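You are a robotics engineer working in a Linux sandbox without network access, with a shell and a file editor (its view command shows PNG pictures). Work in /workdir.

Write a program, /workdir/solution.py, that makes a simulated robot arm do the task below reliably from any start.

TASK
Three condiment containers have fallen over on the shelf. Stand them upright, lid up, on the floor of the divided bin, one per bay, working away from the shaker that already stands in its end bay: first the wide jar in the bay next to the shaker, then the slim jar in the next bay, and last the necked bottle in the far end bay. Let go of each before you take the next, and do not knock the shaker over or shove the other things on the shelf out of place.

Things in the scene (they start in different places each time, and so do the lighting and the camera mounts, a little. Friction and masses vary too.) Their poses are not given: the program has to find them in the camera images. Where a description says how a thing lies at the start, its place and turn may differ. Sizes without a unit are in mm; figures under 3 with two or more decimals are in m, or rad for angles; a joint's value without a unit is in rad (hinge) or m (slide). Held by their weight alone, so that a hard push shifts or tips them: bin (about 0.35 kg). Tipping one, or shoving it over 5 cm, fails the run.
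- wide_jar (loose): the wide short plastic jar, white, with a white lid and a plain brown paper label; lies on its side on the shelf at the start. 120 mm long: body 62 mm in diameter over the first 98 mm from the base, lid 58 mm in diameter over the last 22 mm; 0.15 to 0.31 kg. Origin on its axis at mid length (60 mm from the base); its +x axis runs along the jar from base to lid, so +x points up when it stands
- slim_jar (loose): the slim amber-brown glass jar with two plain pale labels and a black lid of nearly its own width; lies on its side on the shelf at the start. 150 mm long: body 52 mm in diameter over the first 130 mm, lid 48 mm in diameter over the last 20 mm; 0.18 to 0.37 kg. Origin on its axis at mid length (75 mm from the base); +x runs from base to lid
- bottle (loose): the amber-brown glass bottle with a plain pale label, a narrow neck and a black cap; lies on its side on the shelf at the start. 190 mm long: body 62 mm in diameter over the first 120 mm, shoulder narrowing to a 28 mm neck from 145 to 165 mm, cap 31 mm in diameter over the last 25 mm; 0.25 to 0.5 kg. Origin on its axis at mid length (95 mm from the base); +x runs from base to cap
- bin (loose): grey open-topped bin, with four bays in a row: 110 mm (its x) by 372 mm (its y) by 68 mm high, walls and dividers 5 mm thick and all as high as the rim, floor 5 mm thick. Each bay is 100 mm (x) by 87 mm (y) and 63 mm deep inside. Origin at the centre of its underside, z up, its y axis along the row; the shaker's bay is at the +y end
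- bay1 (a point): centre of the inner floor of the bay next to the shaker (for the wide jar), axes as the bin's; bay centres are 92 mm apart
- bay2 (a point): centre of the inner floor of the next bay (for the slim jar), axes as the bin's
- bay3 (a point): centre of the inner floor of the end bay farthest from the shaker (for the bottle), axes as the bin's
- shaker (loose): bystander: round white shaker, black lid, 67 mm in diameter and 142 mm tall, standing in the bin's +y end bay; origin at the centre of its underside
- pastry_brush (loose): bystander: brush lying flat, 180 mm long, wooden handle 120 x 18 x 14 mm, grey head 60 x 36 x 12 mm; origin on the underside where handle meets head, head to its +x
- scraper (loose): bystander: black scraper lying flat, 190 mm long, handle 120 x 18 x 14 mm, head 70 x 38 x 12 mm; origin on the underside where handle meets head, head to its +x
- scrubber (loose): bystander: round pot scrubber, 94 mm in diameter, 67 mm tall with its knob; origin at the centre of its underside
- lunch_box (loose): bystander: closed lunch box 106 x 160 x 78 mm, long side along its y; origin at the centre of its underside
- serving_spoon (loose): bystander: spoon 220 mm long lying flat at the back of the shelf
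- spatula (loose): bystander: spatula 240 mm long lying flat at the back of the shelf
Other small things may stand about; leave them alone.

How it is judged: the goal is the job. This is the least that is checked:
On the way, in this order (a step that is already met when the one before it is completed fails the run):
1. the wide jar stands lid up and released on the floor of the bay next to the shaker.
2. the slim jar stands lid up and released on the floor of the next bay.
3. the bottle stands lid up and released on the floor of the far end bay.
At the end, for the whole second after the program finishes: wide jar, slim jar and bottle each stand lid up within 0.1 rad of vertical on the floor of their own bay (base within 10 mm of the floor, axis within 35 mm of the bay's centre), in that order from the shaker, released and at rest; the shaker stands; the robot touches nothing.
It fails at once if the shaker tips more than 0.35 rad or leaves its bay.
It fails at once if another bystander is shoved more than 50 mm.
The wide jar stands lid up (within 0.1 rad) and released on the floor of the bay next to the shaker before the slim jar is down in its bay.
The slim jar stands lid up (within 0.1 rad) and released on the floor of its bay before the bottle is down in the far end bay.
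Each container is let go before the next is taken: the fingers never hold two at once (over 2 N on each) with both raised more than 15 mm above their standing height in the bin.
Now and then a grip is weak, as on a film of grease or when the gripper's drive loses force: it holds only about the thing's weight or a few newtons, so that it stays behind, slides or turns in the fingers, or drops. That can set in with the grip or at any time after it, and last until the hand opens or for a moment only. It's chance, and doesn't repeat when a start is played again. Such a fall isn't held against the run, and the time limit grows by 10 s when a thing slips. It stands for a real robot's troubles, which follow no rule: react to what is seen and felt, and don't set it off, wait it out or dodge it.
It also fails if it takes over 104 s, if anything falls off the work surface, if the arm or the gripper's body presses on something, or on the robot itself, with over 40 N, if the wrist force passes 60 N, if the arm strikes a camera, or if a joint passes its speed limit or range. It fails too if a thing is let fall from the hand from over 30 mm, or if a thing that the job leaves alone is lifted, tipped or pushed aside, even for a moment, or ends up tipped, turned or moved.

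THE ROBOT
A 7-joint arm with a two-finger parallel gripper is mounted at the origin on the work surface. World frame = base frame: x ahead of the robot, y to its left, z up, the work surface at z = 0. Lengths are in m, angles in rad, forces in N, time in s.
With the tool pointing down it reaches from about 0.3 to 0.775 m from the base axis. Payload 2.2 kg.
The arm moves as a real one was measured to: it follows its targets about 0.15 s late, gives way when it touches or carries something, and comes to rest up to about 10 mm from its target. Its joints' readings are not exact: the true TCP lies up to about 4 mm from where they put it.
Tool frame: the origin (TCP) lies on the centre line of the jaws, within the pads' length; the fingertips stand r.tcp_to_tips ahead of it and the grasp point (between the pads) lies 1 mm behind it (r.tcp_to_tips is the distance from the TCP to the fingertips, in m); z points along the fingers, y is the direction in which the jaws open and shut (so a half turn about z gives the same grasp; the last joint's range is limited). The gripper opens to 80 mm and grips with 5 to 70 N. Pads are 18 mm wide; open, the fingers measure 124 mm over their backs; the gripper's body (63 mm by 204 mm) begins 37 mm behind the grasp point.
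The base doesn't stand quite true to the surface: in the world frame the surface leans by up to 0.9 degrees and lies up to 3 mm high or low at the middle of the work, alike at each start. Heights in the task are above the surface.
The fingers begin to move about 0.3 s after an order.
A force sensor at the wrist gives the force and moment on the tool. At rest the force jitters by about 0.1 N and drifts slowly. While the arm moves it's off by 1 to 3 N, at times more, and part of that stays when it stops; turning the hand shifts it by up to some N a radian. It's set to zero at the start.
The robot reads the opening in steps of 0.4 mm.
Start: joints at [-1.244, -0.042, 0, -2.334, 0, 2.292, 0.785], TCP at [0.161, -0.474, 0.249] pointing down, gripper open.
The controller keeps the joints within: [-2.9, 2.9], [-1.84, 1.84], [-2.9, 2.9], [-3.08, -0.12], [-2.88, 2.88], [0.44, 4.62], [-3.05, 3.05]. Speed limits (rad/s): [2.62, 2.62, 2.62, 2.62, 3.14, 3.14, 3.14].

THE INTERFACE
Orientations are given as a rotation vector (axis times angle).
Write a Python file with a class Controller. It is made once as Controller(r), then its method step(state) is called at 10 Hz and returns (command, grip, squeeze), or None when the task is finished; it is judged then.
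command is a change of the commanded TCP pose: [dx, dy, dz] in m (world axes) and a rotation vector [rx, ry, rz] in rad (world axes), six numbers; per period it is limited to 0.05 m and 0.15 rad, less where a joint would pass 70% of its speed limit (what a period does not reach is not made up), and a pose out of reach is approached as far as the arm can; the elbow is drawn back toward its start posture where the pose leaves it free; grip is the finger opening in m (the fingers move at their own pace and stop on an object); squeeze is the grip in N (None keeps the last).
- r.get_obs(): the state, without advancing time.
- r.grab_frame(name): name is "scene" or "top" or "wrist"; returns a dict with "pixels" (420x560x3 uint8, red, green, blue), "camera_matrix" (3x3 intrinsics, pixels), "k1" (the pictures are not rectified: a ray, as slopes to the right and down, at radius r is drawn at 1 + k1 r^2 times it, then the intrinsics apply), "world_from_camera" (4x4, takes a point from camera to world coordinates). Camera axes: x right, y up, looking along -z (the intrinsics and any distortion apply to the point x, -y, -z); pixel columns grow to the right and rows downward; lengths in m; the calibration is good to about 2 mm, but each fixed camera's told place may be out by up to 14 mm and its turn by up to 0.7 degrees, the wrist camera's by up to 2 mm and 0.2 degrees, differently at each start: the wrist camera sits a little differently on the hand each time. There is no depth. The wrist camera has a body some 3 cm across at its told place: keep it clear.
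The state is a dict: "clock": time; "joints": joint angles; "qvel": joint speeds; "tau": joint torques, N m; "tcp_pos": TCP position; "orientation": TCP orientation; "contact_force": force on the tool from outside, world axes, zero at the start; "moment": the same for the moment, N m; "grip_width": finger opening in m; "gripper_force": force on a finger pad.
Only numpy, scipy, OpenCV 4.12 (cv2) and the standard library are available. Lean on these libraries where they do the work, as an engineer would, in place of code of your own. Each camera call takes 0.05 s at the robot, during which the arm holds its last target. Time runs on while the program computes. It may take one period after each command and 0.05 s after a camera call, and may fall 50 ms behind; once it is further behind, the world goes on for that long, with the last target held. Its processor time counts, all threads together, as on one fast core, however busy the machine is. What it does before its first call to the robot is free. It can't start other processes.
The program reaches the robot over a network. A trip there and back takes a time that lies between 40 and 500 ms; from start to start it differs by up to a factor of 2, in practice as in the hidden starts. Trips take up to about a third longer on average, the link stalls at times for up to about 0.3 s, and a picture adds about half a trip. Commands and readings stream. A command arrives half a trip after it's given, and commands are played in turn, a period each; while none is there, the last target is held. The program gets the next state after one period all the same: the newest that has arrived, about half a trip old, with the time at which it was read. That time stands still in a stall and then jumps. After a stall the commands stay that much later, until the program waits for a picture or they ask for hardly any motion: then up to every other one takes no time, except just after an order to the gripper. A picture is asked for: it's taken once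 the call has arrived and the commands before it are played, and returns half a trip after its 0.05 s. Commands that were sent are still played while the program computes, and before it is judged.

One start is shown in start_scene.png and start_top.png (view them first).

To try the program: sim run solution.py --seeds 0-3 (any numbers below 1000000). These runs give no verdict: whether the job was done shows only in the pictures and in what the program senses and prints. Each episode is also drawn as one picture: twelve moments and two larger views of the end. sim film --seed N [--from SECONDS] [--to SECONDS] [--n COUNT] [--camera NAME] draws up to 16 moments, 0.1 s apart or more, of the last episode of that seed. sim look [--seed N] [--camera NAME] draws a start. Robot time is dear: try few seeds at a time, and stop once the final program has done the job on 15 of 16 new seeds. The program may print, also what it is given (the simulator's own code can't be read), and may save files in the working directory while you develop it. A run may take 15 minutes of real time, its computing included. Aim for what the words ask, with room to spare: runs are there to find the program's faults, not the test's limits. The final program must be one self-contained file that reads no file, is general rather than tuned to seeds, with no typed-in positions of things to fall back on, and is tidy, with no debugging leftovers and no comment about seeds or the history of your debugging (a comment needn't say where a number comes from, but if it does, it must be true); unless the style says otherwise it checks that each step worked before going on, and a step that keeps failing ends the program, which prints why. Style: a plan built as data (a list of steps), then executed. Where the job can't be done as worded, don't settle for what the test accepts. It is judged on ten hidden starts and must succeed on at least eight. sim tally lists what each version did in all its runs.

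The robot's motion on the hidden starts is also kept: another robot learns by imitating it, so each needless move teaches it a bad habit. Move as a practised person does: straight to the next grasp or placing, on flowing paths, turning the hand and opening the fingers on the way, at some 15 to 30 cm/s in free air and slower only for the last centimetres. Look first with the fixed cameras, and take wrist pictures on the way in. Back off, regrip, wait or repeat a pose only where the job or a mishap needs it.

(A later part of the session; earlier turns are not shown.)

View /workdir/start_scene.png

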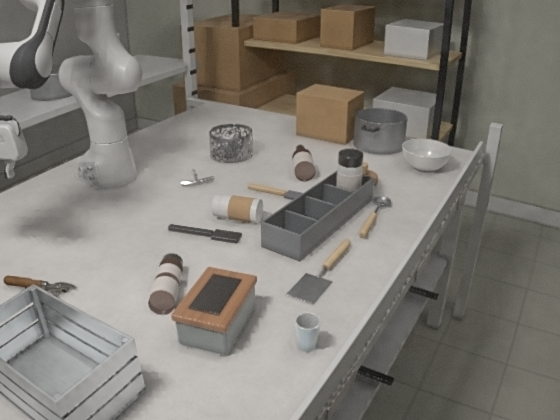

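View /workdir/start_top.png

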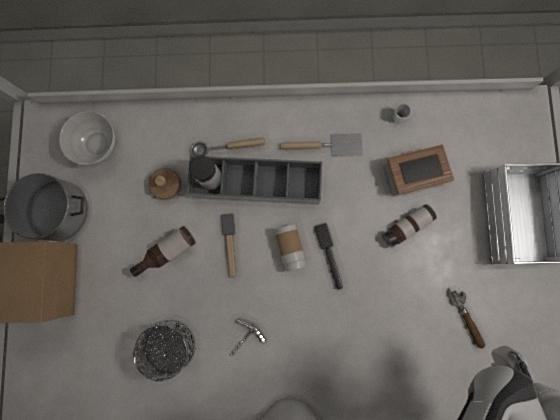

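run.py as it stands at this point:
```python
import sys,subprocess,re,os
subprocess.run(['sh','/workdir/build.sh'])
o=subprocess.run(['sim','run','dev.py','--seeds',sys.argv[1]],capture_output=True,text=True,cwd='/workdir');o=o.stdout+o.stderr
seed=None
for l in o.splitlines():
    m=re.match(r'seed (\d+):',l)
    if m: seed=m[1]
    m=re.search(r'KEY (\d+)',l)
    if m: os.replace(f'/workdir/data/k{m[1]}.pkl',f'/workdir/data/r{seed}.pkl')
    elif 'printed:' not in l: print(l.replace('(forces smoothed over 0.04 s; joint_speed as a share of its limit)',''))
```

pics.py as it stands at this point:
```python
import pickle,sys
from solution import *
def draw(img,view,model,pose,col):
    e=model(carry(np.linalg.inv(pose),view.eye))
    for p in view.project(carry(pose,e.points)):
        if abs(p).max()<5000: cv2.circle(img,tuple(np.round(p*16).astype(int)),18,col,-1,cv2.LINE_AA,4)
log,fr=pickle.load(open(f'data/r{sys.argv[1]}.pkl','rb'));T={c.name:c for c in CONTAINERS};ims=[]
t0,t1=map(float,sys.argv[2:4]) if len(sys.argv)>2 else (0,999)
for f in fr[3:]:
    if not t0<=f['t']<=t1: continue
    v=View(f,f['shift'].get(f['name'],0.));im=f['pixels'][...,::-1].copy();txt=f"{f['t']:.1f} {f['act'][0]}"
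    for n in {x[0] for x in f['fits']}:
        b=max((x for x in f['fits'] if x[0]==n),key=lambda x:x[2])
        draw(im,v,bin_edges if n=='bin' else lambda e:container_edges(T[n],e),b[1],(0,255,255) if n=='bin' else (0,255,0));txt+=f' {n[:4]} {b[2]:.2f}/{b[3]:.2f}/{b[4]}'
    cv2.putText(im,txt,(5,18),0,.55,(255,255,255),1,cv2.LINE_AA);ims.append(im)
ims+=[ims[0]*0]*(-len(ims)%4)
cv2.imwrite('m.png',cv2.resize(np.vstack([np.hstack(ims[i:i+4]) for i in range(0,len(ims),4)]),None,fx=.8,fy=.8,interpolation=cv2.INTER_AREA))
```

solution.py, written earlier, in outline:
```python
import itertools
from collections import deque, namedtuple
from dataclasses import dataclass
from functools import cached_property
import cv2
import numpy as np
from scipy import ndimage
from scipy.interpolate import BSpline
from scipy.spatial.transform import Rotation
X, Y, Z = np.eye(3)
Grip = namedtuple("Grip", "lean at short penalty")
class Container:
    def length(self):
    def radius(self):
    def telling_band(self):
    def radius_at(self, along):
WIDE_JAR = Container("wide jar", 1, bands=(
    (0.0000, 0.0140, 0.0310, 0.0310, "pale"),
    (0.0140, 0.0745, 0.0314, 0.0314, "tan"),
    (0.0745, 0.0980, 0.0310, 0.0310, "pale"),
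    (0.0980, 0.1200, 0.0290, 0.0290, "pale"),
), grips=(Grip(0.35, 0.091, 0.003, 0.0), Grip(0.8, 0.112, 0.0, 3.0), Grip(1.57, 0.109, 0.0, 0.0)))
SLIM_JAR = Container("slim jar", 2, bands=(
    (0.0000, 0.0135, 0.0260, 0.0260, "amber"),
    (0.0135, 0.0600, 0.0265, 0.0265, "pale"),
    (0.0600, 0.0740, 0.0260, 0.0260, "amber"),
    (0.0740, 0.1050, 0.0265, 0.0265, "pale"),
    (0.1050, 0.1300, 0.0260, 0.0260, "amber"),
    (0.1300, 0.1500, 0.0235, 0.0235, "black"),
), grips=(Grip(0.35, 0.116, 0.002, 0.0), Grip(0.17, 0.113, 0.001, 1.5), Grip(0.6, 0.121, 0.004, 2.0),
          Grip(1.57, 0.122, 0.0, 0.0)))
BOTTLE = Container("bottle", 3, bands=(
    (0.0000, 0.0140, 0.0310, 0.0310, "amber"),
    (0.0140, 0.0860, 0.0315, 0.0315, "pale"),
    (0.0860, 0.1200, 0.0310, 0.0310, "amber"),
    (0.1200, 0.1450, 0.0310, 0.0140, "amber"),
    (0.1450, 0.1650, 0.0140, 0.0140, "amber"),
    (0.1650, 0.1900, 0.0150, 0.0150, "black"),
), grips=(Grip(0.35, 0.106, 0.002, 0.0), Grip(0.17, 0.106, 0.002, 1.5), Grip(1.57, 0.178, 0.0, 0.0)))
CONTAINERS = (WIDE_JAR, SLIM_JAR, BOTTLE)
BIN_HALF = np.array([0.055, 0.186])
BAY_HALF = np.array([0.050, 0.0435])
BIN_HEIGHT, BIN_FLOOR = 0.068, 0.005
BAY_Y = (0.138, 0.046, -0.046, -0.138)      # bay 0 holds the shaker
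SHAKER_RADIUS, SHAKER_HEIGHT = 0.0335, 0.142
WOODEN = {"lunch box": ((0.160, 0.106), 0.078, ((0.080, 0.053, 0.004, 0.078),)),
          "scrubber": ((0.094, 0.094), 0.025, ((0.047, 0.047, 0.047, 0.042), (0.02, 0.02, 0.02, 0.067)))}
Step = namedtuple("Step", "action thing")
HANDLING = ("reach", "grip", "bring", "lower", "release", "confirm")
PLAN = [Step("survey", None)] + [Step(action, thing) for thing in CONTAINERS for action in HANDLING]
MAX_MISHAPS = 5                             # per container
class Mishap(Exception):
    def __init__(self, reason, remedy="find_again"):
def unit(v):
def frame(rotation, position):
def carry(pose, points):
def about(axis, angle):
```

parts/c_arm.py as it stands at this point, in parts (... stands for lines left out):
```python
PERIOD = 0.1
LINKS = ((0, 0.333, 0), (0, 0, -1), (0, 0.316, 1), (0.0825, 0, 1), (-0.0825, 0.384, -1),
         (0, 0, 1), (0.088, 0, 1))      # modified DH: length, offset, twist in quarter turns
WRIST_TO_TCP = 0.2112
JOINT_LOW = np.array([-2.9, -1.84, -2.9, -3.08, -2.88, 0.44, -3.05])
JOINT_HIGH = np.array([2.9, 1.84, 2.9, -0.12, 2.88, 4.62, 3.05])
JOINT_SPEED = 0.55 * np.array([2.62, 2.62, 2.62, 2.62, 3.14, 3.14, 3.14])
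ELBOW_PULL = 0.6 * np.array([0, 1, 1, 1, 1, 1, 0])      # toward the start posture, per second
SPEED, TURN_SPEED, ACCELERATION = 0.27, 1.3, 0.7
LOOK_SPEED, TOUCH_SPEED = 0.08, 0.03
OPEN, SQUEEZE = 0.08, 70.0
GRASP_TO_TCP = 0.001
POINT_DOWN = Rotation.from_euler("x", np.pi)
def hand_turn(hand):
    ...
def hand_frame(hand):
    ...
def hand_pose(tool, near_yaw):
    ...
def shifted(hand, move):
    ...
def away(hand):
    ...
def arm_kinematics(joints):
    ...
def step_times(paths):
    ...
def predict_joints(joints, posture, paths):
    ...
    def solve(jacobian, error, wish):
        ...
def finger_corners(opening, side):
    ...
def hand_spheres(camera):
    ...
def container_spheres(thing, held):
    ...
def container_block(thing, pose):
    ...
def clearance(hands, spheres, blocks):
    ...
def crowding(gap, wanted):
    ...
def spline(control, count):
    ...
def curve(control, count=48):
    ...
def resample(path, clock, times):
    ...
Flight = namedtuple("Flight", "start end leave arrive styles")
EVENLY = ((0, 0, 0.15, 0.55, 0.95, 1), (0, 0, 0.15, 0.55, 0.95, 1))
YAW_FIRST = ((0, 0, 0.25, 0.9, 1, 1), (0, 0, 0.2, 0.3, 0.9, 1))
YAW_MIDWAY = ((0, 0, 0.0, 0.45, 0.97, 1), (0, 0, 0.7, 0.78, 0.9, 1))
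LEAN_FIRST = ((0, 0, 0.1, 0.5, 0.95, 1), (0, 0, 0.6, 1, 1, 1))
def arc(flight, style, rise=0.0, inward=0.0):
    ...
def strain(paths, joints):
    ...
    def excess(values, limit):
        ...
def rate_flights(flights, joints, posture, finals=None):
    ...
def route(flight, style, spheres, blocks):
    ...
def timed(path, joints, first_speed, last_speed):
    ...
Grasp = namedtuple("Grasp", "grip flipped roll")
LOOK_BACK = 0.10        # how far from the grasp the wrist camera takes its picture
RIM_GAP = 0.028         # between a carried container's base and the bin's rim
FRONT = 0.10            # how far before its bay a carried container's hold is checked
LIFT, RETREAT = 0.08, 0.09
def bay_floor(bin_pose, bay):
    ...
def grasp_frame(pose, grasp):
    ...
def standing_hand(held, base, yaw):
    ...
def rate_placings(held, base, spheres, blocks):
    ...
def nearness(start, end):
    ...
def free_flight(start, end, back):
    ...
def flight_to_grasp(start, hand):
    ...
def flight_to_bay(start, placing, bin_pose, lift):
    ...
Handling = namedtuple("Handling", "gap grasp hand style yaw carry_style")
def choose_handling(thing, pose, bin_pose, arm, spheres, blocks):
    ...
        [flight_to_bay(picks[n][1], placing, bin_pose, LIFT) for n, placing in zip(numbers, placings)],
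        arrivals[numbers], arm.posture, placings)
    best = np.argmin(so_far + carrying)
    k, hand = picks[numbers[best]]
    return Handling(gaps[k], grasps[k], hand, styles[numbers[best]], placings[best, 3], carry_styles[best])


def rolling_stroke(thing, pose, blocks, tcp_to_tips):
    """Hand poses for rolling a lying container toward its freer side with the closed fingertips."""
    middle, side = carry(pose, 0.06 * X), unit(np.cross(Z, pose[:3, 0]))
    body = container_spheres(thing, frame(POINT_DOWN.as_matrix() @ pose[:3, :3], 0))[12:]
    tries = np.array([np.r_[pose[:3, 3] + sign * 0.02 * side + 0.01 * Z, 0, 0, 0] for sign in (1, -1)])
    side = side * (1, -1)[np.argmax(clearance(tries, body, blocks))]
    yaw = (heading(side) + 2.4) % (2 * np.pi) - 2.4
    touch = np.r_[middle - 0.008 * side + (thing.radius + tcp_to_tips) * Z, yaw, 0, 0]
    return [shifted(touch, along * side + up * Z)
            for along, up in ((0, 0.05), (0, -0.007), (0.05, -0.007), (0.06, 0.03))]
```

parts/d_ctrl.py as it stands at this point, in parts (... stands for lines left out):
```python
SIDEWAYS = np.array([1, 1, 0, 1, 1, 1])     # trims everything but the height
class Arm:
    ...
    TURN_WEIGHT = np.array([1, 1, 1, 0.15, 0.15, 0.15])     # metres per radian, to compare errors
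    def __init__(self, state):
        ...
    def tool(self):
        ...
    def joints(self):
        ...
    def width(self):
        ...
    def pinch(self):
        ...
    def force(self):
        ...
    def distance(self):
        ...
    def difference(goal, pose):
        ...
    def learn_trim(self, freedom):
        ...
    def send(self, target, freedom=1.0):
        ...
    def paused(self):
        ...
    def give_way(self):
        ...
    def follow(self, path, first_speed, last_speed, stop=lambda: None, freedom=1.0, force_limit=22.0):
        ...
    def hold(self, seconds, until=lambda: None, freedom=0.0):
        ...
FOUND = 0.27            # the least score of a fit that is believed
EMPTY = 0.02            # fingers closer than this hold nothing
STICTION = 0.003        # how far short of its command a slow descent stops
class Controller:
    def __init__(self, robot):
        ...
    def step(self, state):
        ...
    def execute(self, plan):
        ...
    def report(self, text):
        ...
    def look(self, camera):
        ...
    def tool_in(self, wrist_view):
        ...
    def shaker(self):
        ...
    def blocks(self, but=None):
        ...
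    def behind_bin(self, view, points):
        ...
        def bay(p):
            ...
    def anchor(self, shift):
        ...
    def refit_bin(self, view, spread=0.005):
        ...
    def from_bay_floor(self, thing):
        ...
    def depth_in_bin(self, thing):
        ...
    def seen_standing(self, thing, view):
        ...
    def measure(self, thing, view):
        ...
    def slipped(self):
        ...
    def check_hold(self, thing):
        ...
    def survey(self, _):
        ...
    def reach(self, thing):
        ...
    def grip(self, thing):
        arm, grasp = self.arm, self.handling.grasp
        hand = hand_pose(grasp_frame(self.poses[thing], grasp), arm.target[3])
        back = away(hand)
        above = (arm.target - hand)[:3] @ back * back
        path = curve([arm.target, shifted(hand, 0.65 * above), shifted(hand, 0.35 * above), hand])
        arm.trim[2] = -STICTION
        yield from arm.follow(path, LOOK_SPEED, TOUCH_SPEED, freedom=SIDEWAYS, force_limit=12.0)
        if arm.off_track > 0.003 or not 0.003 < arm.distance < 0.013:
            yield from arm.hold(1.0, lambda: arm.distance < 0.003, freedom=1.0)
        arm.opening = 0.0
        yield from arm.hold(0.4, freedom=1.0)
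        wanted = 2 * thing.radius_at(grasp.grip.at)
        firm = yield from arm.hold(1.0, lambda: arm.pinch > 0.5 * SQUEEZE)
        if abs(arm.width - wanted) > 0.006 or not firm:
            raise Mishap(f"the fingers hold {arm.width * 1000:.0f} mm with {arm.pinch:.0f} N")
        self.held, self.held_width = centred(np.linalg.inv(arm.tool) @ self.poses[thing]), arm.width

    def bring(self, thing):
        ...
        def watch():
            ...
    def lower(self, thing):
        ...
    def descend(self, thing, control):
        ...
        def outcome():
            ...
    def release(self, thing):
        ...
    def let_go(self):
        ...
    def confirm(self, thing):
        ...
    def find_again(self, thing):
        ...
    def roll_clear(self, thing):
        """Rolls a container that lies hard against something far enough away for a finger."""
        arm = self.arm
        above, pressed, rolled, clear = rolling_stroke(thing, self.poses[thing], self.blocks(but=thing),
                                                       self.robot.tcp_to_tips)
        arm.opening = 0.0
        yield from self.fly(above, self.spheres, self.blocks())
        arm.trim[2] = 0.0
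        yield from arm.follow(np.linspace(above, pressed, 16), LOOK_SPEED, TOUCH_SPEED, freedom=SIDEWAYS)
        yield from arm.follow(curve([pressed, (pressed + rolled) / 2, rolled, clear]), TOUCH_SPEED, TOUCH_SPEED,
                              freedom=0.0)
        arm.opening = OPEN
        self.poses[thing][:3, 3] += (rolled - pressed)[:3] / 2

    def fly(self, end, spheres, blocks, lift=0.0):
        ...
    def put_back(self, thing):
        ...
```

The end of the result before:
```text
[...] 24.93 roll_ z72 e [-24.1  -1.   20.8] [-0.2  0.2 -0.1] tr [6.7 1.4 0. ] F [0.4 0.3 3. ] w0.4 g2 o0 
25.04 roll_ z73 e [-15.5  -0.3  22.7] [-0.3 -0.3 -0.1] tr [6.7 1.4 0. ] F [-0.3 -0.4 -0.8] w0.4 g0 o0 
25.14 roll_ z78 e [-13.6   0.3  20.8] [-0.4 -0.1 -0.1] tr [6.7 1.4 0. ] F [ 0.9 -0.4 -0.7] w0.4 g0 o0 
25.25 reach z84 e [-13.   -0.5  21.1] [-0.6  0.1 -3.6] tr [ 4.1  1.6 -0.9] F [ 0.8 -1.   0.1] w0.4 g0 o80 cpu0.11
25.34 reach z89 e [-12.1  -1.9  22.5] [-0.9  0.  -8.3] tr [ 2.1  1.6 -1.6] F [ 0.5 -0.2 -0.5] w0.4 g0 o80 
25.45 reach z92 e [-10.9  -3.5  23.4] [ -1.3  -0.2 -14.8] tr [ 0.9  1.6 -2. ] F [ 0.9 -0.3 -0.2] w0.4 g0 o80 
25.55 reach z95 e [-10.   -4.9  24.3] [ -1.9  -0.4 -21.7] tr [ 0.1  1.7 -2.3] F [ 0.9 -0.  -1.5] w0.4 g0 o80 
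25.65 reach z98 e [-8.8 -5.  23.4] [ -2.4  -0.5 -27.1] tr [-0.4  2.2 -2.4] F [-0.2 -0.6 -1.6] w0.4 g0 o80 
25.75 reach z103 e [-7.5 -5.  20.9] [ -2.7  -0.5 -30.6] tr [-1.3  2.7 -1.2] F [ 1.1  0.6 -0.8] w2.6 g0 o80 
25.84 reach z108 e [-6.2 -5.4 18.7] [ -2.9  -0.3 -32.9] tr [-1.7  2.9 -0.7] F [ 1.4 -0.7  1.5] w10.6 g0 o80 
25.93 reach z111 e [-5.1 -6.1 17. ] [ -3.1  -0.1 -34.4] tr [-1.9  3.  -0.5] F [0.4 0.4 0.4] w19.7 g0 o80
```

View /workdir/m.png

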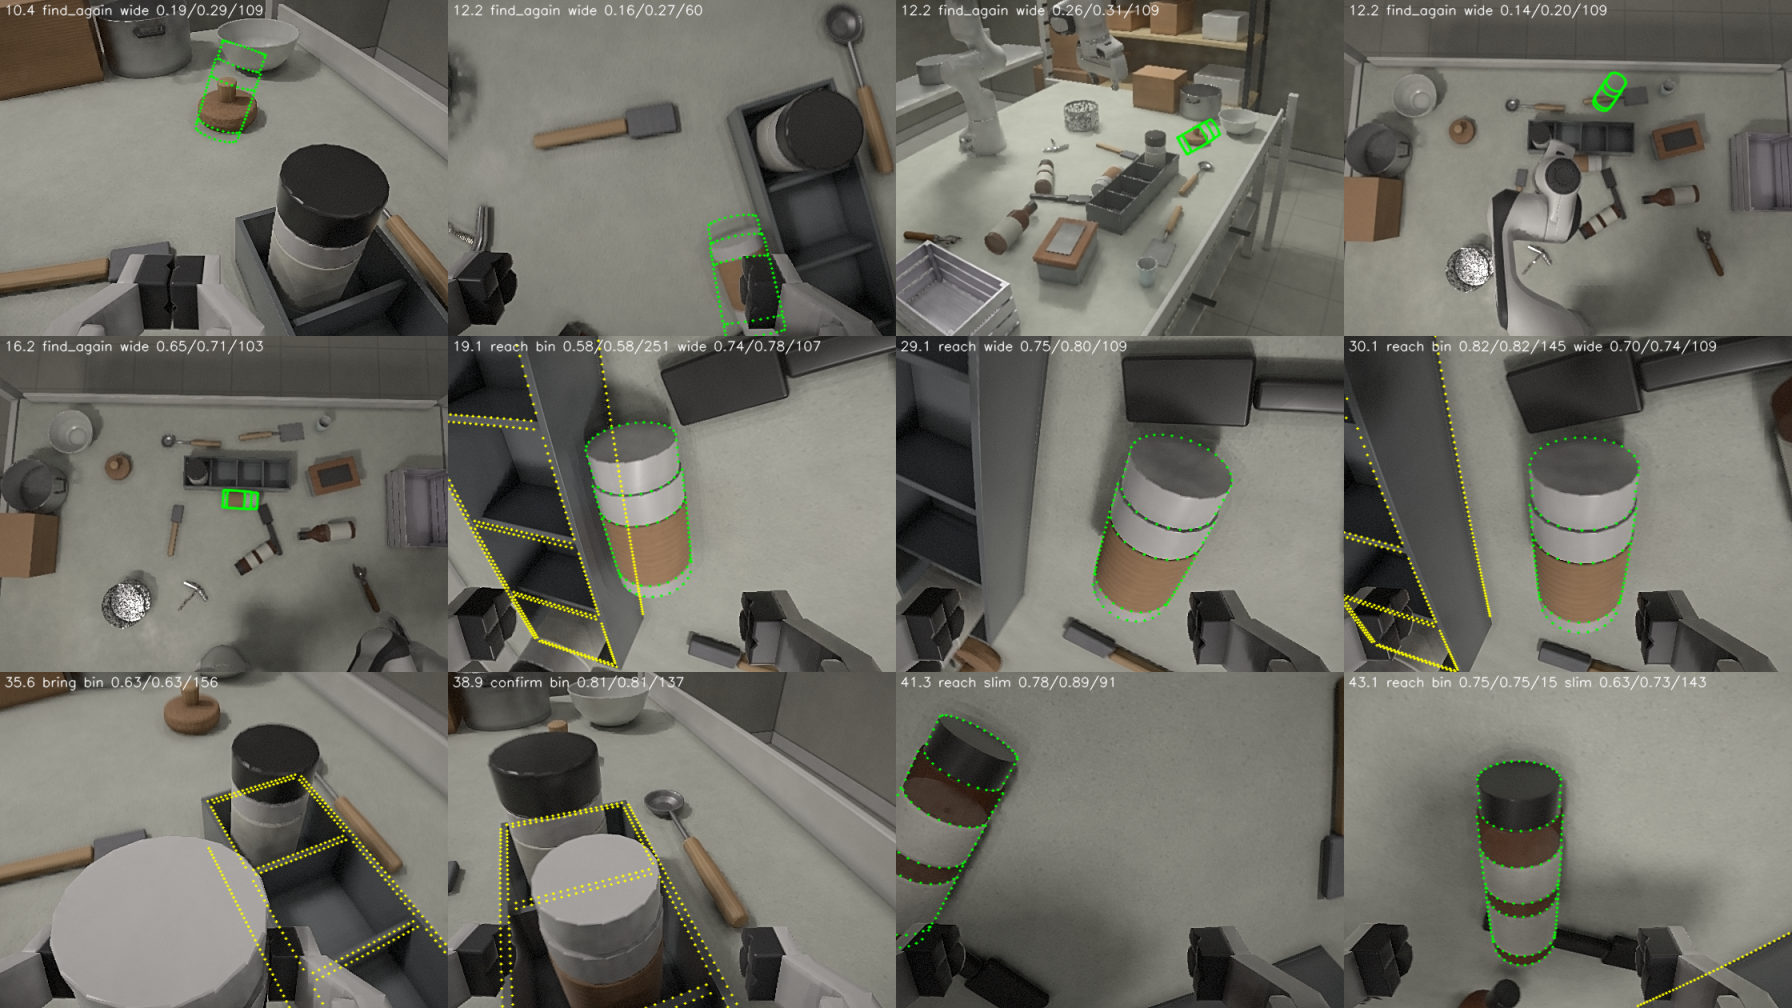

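```bash
cd /workdir && python3 - <<'E'
p='parts/c_arm.py';s=open(p).read()
a=s.index('def rolling_stroke')
s=s[:a]+'''def rolling_stroke(thing, pose, near_yaw, tcp_to_tips, spheres, blocks):
    """Hand poses for rolling a lying container toward its freer side with the closed fingertips."""
    body = container_spheres(thing, frame(POINT_DOWN.as_matrix() @ pose[:3, :3], 0))
    sides = np.outer((1, -1), unit(np.cross(Z, pose[:3, 0])))
    rolled = np.pad(pose[:3, 3] + 0.02 * sides + 0.02 * Z, ((0, 0), (0, 3)))
    side = sides[np.argmax(clearance(rolled, body, blocks))]
    crown = carry(pose, 0.06 * X) - 0.008 * side + (thing.radius + tcp_to_tips) * Z
    hands = np.array([np.r_[crown, yaw, 0, 0] for yaw in heading(side) + np.pi * np.arange(-2, 3)
                      if -2.6 < yaw < 3.7])
    camera_gaps = clearance(hands, spheres[-1:], blocks)
    touch = hands[np.argmin(abs(hands[:, 3] - near_yaw) + crowding(camera_gaps, 0.03))]
    return [shifted(touch, along * side + up * Z)
            for along, up in ((0, 0.05), (0, -0.005), (0.05, -0.005), (0.06, 0.03))]
'''
open(p,'w').write(s)
p='parts/d_ctrl.py';s=open(p).read()
a=s.index('        above, pressed, rolled, clear = ');b=s.index('        arm.opening = 0.0\n        yield from self.fly(above')
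s=s[:a]+'''        above, pressed, rolled, clear = rolling_stroke(
            thing, self.poses[thing], arm.target[3], self.robot.tcp_to_tips, self.spheres, self.blocks(but=thing))
'''+s[b:]
open(p,'w').write(s)
E
cat > fault.py <<'E'
FAULTS=[('lower','wide',0.6,0.4,'open'),('lower','slim',0.5,0.4,'open'),('lower','bottle',0.5,0.4,'open')]
E
python3 run.py 34,35
```

```text
seed 34: ran (77.45 s, 3.83 s of it while the program computed)
  peaks : {'wrist_N': 31.2, 'joint_speed': 0.54}
      plan wide jar gap 24.6 (0.35, 0.091, 0.003, 0.0) (0, 0) [0.45 0.26 0.03 3.81 0.   0.35] yaw 1.2
    12.3 s: the wide jar slipped on its way down
    13.2 s: lower failed: the wide jar slipped out of the fingers
      plan slim jar gap 11.1 (0.17, 0.113, 0.001, 1.5) (0, 0.2) [ 0.5  -0.35  0.03 -1.07  0.2   0.17] yaw 1.0
    24.2 s: the slim jar slipped on its way down
    24.9 s: lower failed: the slim jar slipped out of the fingers
      plan slim jar gap -12.9 (0.6, 0.121, 0.004, 2.0) (0, 0.2) [ 0.69 -0.01  0.1   0.89  0.16 -0.02] yaw 1.2
    29.6 s: grip failed: the hand met something on its way
      plan slim jar gap -11.4 (0.35, 0.116, 0.002, 0.0) (0, 0.32) [ 0.7  -0.01  0.08  0.93  0.27 -0.21] yaw 1.2
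      plan slim jar gap -14.2 (0.6, 0.121, 0.004, 2.0) (0, 0.2) [ 0.69 -0.01  0.1   0.89  0.16 -0.02] yaw 1.0
    40.9 s: grip failed: the hand met something on its way
      plan slim jar gap -11.5 (0.6, 0.121, 0.004, 2.0) (0, 0.32) [ 0.7  -0.    0.08  0.97  0.27  0.  ] yaw 1.2
      plan slim jar gap -14.6 (0.35, 0.116, 0.002, 0.0) (0, 0.1) [ 0.69 -0.01  0.1   0.84  0.09 -0.27] yaw 1.2
    52.5 s: grip failed: the hand met something on its way
      plan slim jar gap -10.5 (0.6, 0.121, 0.004, 2.0) (0, 0.32) [ 0.7  -0.    0.09  0.97  0.27  0.  ] yaw 1.2
      plan slim jar gap -14.7 (0.35, 0.116, 0.002, 0.0) (0, 0.1) [ 0.69 -0.01  0.1   0.84  0.09 -0.27] yaw 1.2
    64.1 s: grip failed: the hand met something on its way
      plan slim jar gap -11.1 (0.6, 0.121, 0.004, 2.0) (0, 0.32) [ 0.7  -0.    0.08  0.97  0.27  0.01] yaw 1.2
      plan slim jar gap -14.6 (0.35, 0.116, 0.002, 0.0) (0, 0.1) [ 0.69 -0.01  0.1   0.84  0.09 -0.27] yaw 1.2
    75.4 s: grip failed: the hand met something on its way
    75.4 s: giving up
seed 35: ran (52.26 s, 3.45 s of it while the program computed)
  peaks : {'wrist_N': 4.23, 'joint_speed': 0.54}
      plan wide jar gap 11.0 (0.35, 0.091, 0.003, 0.0) (0, 0.2) [ 0.48  0.24  0.03 -1.73  0.2   0.35] yaw 1.6
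    10.2 s: the wide jar has moved in the fingers
    12.8 s: the wide jar slipped on its way down
    13.6 s: lower failed: the wide jar slipped out of the fingers
    19.0 s: find_again failed: the wide jar is nowhere to be seen
    26.6 s: find_again failed: the wide jar is nowhere to be seen
    34.4 s: find_again failed: the wide jar is nowhere to be seen
    42.1 s: find_again failed: the wide jar is nowhere to be seen
    49.8 s: find_again failed: the wide jar is nowhere to be seen
    49.8 s: giving up
seed 34 drawn, picture: /workdir/pics/film_48_34.png
seed 35 drawn, picture: /workdir/pics/film_48_35.png
2 run
```

```bash
cd /workdir && python3 pics.py 34 10 36; cp m.png m3.png; python3 pics.py 35 9 20
```

View /workdir/m3.png

View /workdir/m.png

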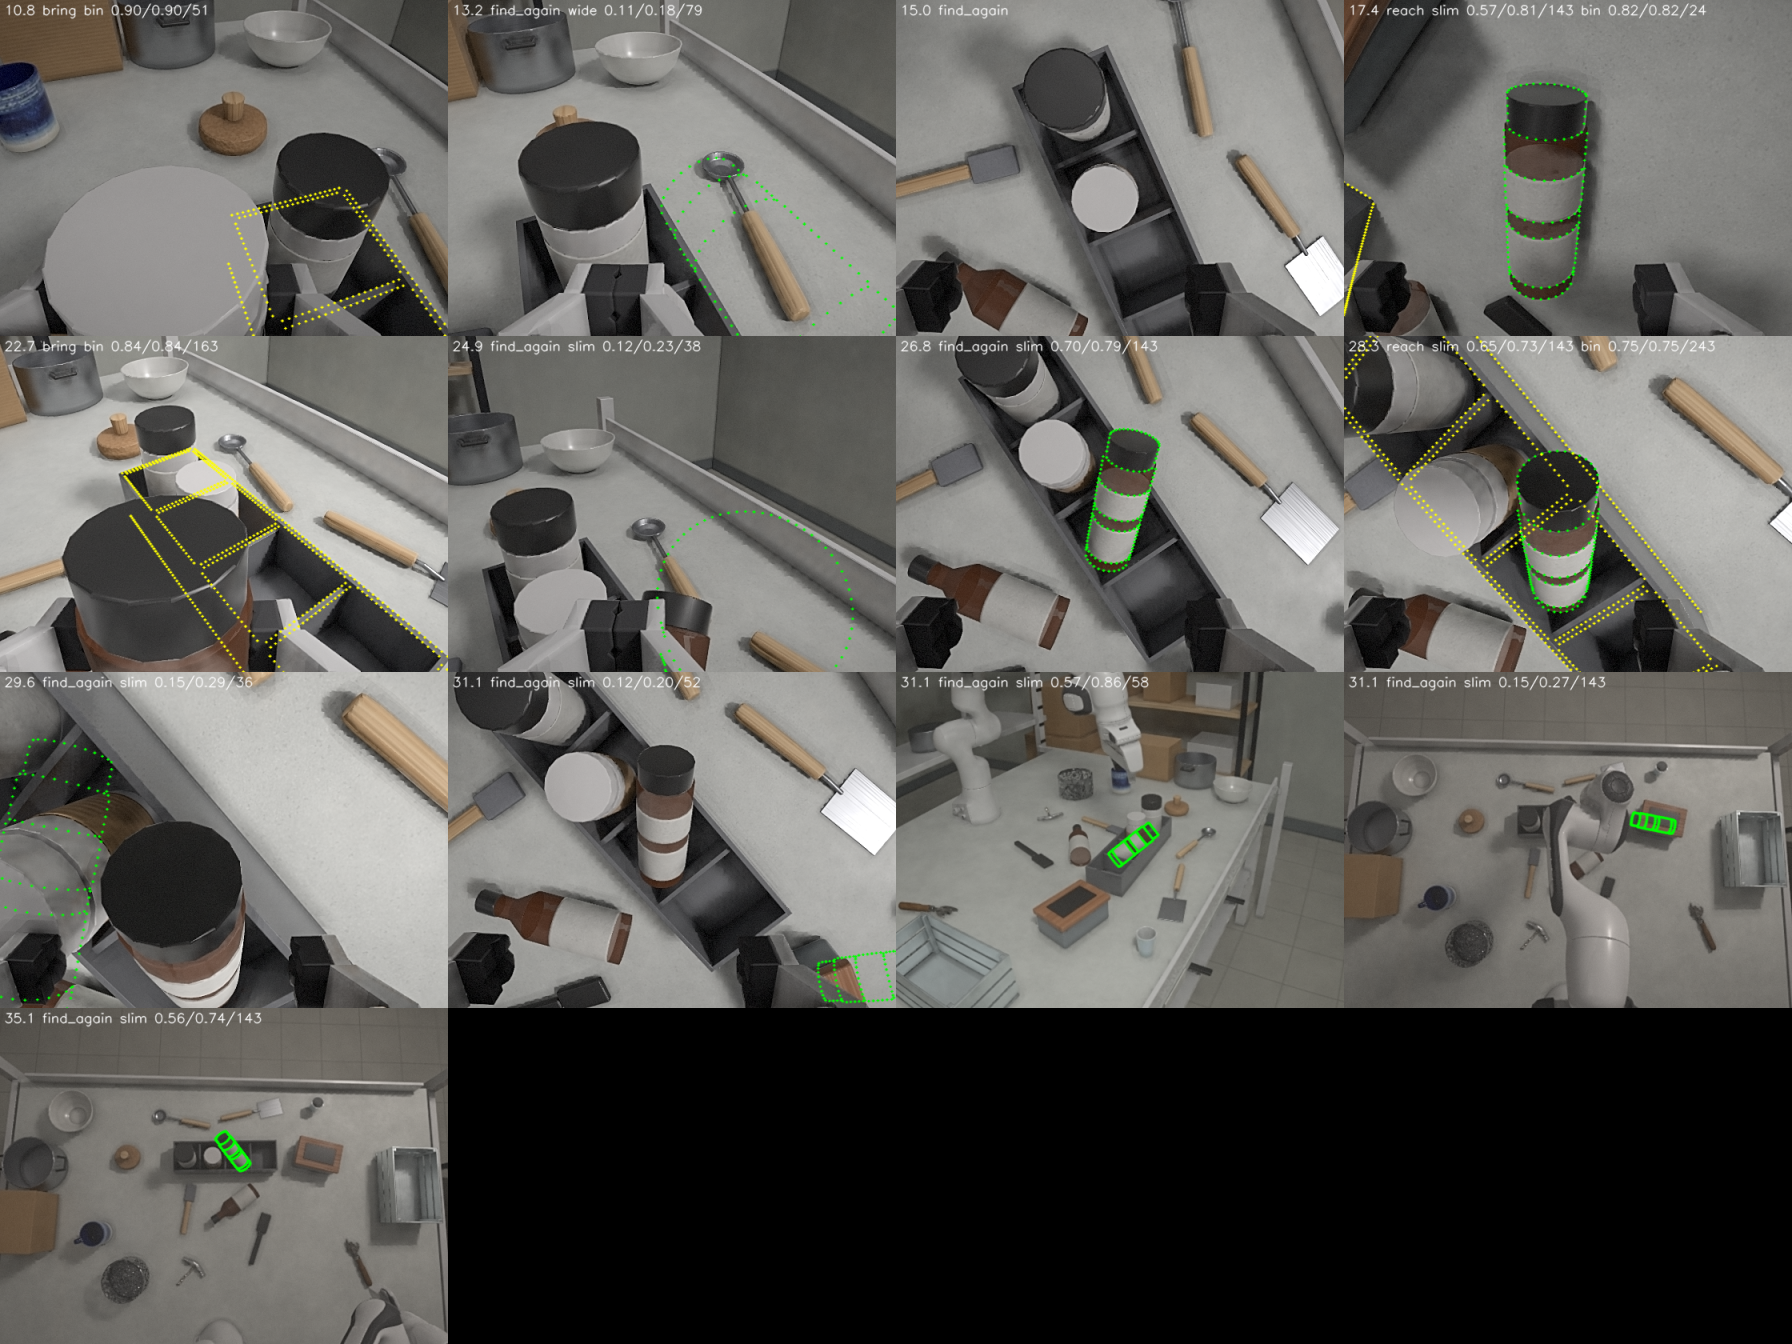

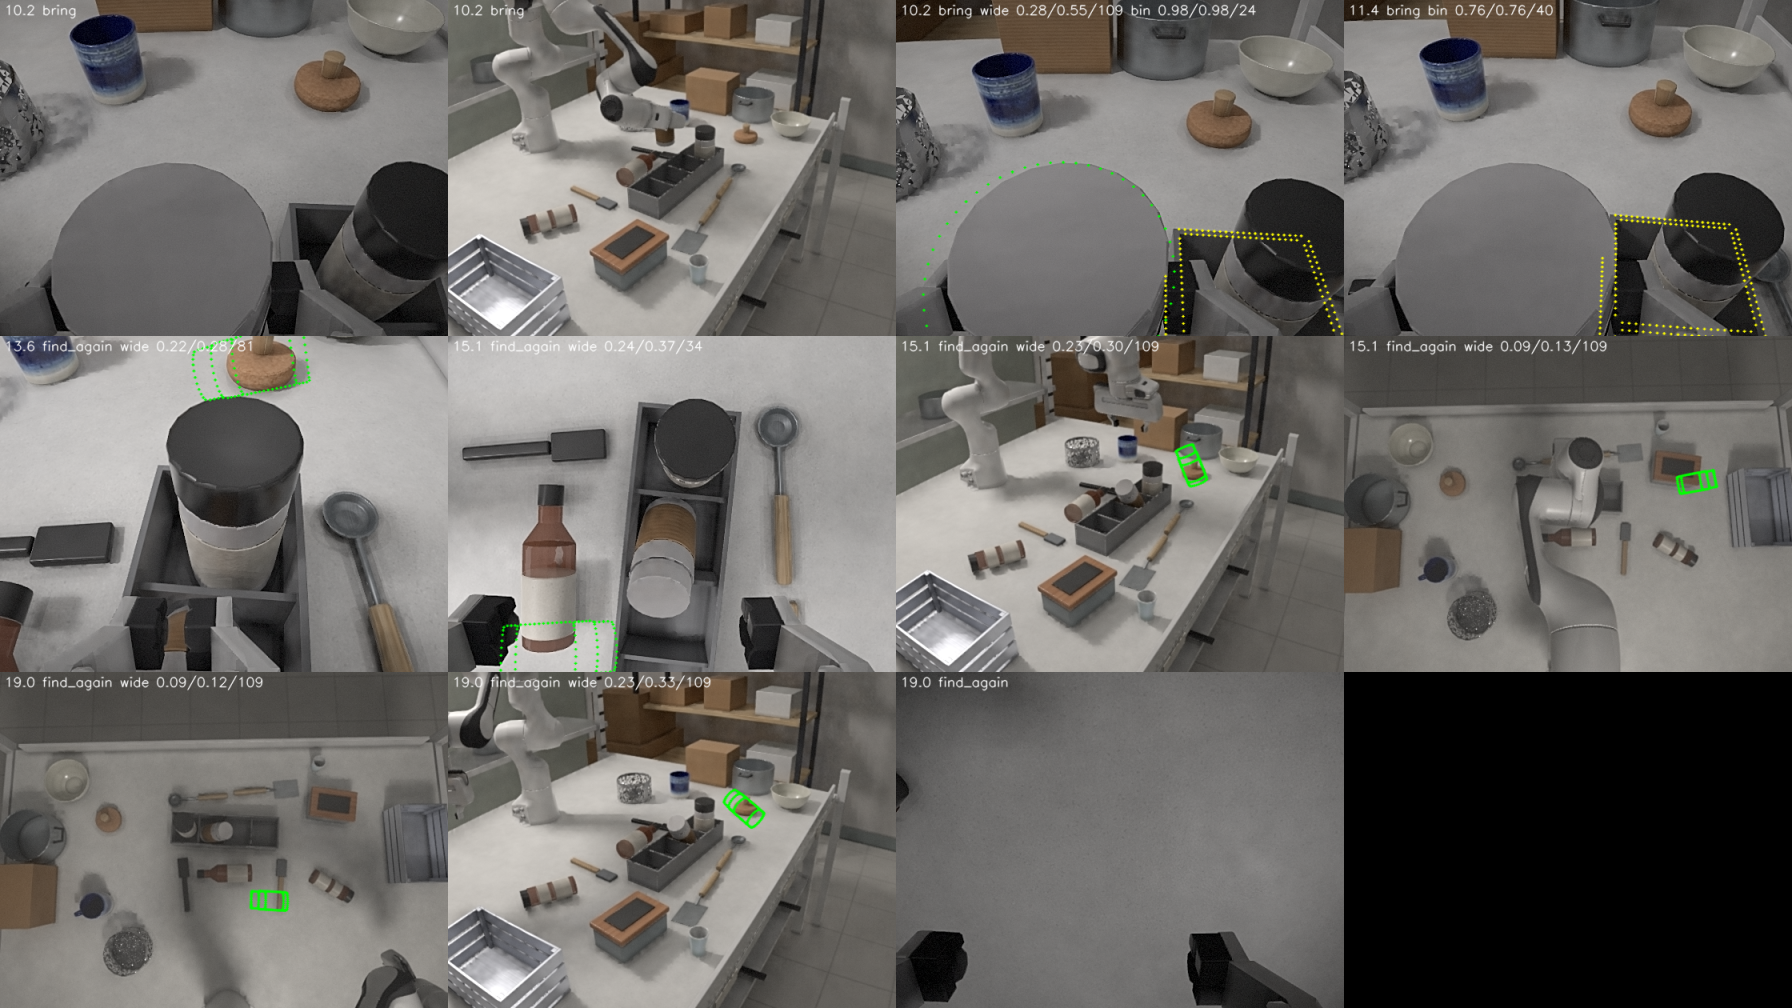

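```bash
cd /workdir && cat > th4.py <<'E'
import pickle,sys,time
from solution import *
np.set_printoptions(precision=2,suppress=True,linewidth=200)
T={c.name:c for c in CONTAINERS}
for s in (3,8,30,35):
    log,fr=pickle.load(open(f'data/r{s}.pkl','rb'))
    l=log[0];mount=np.linalg.inv(frame(Rotation.from_rotvec(l['orientation']).as_matrix(),l['tcp_pos']))@fr[2]['world_from_camera']
    for i,f in enumerate(fr):
        if i>2 and f['act'][0]=='bring' and f['name']=='scene':
            th=T[f['act'][1]];h=f['held'];c=Controller(None);c.bin=f['bin']
            def W(f):
                v=View(f);tool=v.pose@np.linalg.inv(mount)
                for side in (-1,1): v.cover(carry(tool,finger_corners(f['width']-.004,side)))
                return v,tool
            v,tool=W(fr[i-1]);n=verify_held(th,h,tool,v);print(s,th.name,'near %.2f mis %.1f nominal %.2f'%(n.score,1000*mismatch(th,n.pose,tool@h),fit_held(th,h,tool,[v]).score))
            wrist,tool=W(fr[i+1]);scene=View(f,f['shift']['scene']);hides=c.behind_bin
            turn, at, short = (grid.ravel() for grid in np.meshgrid(np.arange(-0.3, np.pi + 0.3, 0.08), np.arange(0.07, th.length + 0.008, 0.004),np.arange(-0.012, 0.013, 0.004)))
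            axes = np.column_stack([np.cos(turn), 0 * turn, -np.sin(turn)])
            bases = np.cross(Y, axes) * -short[:, None] - axes * at[:, None]
            match = colour_match(th, carry(tool, bases), axes @ tool[:3, :3].T, scene, hides)
            for g in [h]+[centred(axis_frame(bases[k], axes[k])) for k in best_apart(match, bases, axes, 0.012, 0.2, 6)]:
                fit=fit_held(th,g,tool,[scene],slack=2.);j=judge(th,fit,[scene],hides);g2=centred(np.linalg.inv(tool)@fit.pose)
                w=fit_held(th,g2,tool,[wrist],slack=1.5);g3=np.linalg.inv(tool)@w.pose
                print('   edge %.2f judged %.2f wrist %.2f'%(fit.score,j.score,w.score),'turn %.2f at %.0f mis %.0f | turn %.2f at %.0f mis %.0f'%(np.arctan2(-g2[2,0],g2[0,0]),np.linalg.inv(g2)[0,3]*1000,1000*mismatch(th,g2,h),np.arctan2(-g3[2,0],g3[0,0]),np.linalg.inv(g3)[0,3]*1000,1000*mismatch(th,g3,h)), 'y%.1f'%(1000*(np.linalg.inv(tool)@fit.pose)[1,3]))
E
python3 th4.py
```

```text
3 slim jar near 0.79 mis 1.4 nominal 0.79
   edge 0.63 judged 0.46 wrist 0.33 turn 0.38 at 110 mis 11 | turn 0.36 at 117 mis 8 y-0.2
   edge 0.63 judged 0.46 wrist 0.32 turn 0.37 at 110 mis 12 | turn 0.36 at 117 mis 10 y-0.2
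   edge 0.63 judged 0.46 wrist 0.36 turn 0.37 at 109 mis 12 | turn 0.34 at 117 mis 10 y0.0
   edge 0.55 judged 0.40 wrist 0.72 turn 0.43 at 111 mis 13 | turn 0.41 at 115 mis 2 y-0.0
   edge 0.63 judged 0.45 wrist 0.25 turn 0.35 at 109 mis 13 | turn 0.37 at 106 mis 16 y0.2
   edge 0.39 judged 0.16 wrist 0.60 turn 0.13 at 108 mis 16 | turn 0.16 at 117 mis 10 y0.1
   edge 0.36 judged 0.17 wrist 0.18 turn 0.66 at 107 mis 26 | turn 0.63 at 105 mis 23 y0.3
8 wide jar near 0.43 mis 7.0 nominal 0.32
   edge 0.37 judged 0.27 wrist 0.35 turn 0.27 at 96 mis 6 | turn 0.30 at 93 mis 4 y-0.1
   edge 0.45 judged 0.25 wrist 0.04 turn 0.13 at 122 mis 32 | turn 0.14 at 118 mis 27 y0.2
   edge 0.38 judged 0.28 wrist 0.36 turn 0.28 at 96 mis 9 | turn 0.29 at 93 mis 5 y0.4
   edge 0.43 judged 0.22 wrist 0.11 turn 0.01 at 124 mis 36 | turn 0.03 at 120 mis 34 y0.4
   edge 0.38 judged 0.21 wrist 0.02 turn 0.33 at 117 mis 27 | turn 0.34 at 113 mis 21 y0.1
   edge 0.37 judged 0.21 wrist 0.10 turn 0.40 at 105 mis 21 | turn 0.40 at 103 mis 17 y-0.0
   edge 0.34 judged 0.22 wrist 0.20 turn 0.05 at 98 mis 18 | turn 0.05 at 96 mis 19 y0.2
30 slim jar near 0.86 mis 20.2 nominal 0.62
   edge 0.33 judged 0.12 wrist 0.58 turn 0.38 at 119 mis 4 | turn 0.40 at 120 mis 6 y0.1
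   edge 0.65 judged 0.40 wrist 0.83 turn 0.77 at 117 mis 16 | turn 0.76 at 117 mis 18 y0.0
   edge 0.65 judged 0.40 wrist 0.85 turn 0.78 at 117 mis 16 | turn 0.77 at 117 mis 18 y0.0
   edge 0.65 judged 0.41 wrist 0.88 turn 0.77 at 117 mis 16 | turn 0.76 at 117 mis 18 y0.1
   edge 0.56 judged 0.34 wrist 0.91 turn 0.84 at 117 mis 19 | turn 0.81 at 116 mis 20 y0.1
   edge 0.65 judged 0.41 wrist 0.85 turn 0.78 at 118 mis 16 | turn 0.77 at 117 mis 18 y-0.4
   edge 0.61 judged 0.39 wrist 0.79 turn 0.72 at 117 mis 16 | turn 0.72 at 117 mis 15 y0.1
30 bottle near 0.65 mis 40.8 nominal 0.15
   edge 0.20 judged 0.10 wrist 0.18 turn 0.40 at 108 mis 7 | turn 0.47 at 109 mis 11 y0.0
   edge 0.73 judged 0.55 wrist 0.64 turn 0.80 at 104 mis 38 | turn 0.82 at 105 mis 41 y0.0
   edge 0.73 judged 0.55 wrist 0.63 turn 0.79 at 105 mis 38 | turn 0.81 at 105 mis 41 y-0.2
   edge 0.72 judged 0.54 wrist 0.65 turn 0.80 at 105 mis 38 | turn 0.82 at 105 mis 41 y-0.1
   edge 0.72 judged 0.53 wrist 0.65 turn 0.79 at 106 mis 37 | turn 0.82 at 105 mis 41 y-0.5
   edge 0.72 judged 0.54 wrist 0.65 turn 0.79 at 105 mis 38 | turn 0.82 at 105 mis 41 y-0.1
   edge 0.40 judged 0.24 wrist 0.53 turn 0.94 at 108 mis 40 | turn 0.94 at 108 mis 40 y0.0
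35 wide jar near 0.87 mis 8.1 nominal 0.65
   edge 0.51 judged 0.25 wrist 0.80 turn 0.43 at 86 mis 10 | turn 0.45 at 93 mis 7 y0.5
   edge 0.54 judged 0.27 wrist 0.82 turn 0.65 at 88 mis 11 | turn 0.61 at 93 mis 11 y-0.4
   edge 0.53 judged 0.27 wrist 0.80 turn 0.69 at 90 mis 11 | turn 0.67 at 92 mis 12 y-0.8
   edge 0.55 judged 0.28 wrist 0.77 turn 0.62 at 85 mis 12 | turn 0.62 at 91 mis 9 y0.1
   edge 0.32 judged 0.15 wrist 0.19 turn -0.05 at 100 mis 26 | turn -0.06 at 93 mis 19 y0.2
   edge 0.32 judged 0.14 wrist 0.23 turn 0.12 at 97 mis 18 | turn 0.10 at 93 mis 12 y-0.0
   edge 0.33 judged 0.15 wrist 0.17 turn -0.18 at 103 mis 29 | turn -0.21 at 94 mis 23 y0.1
```

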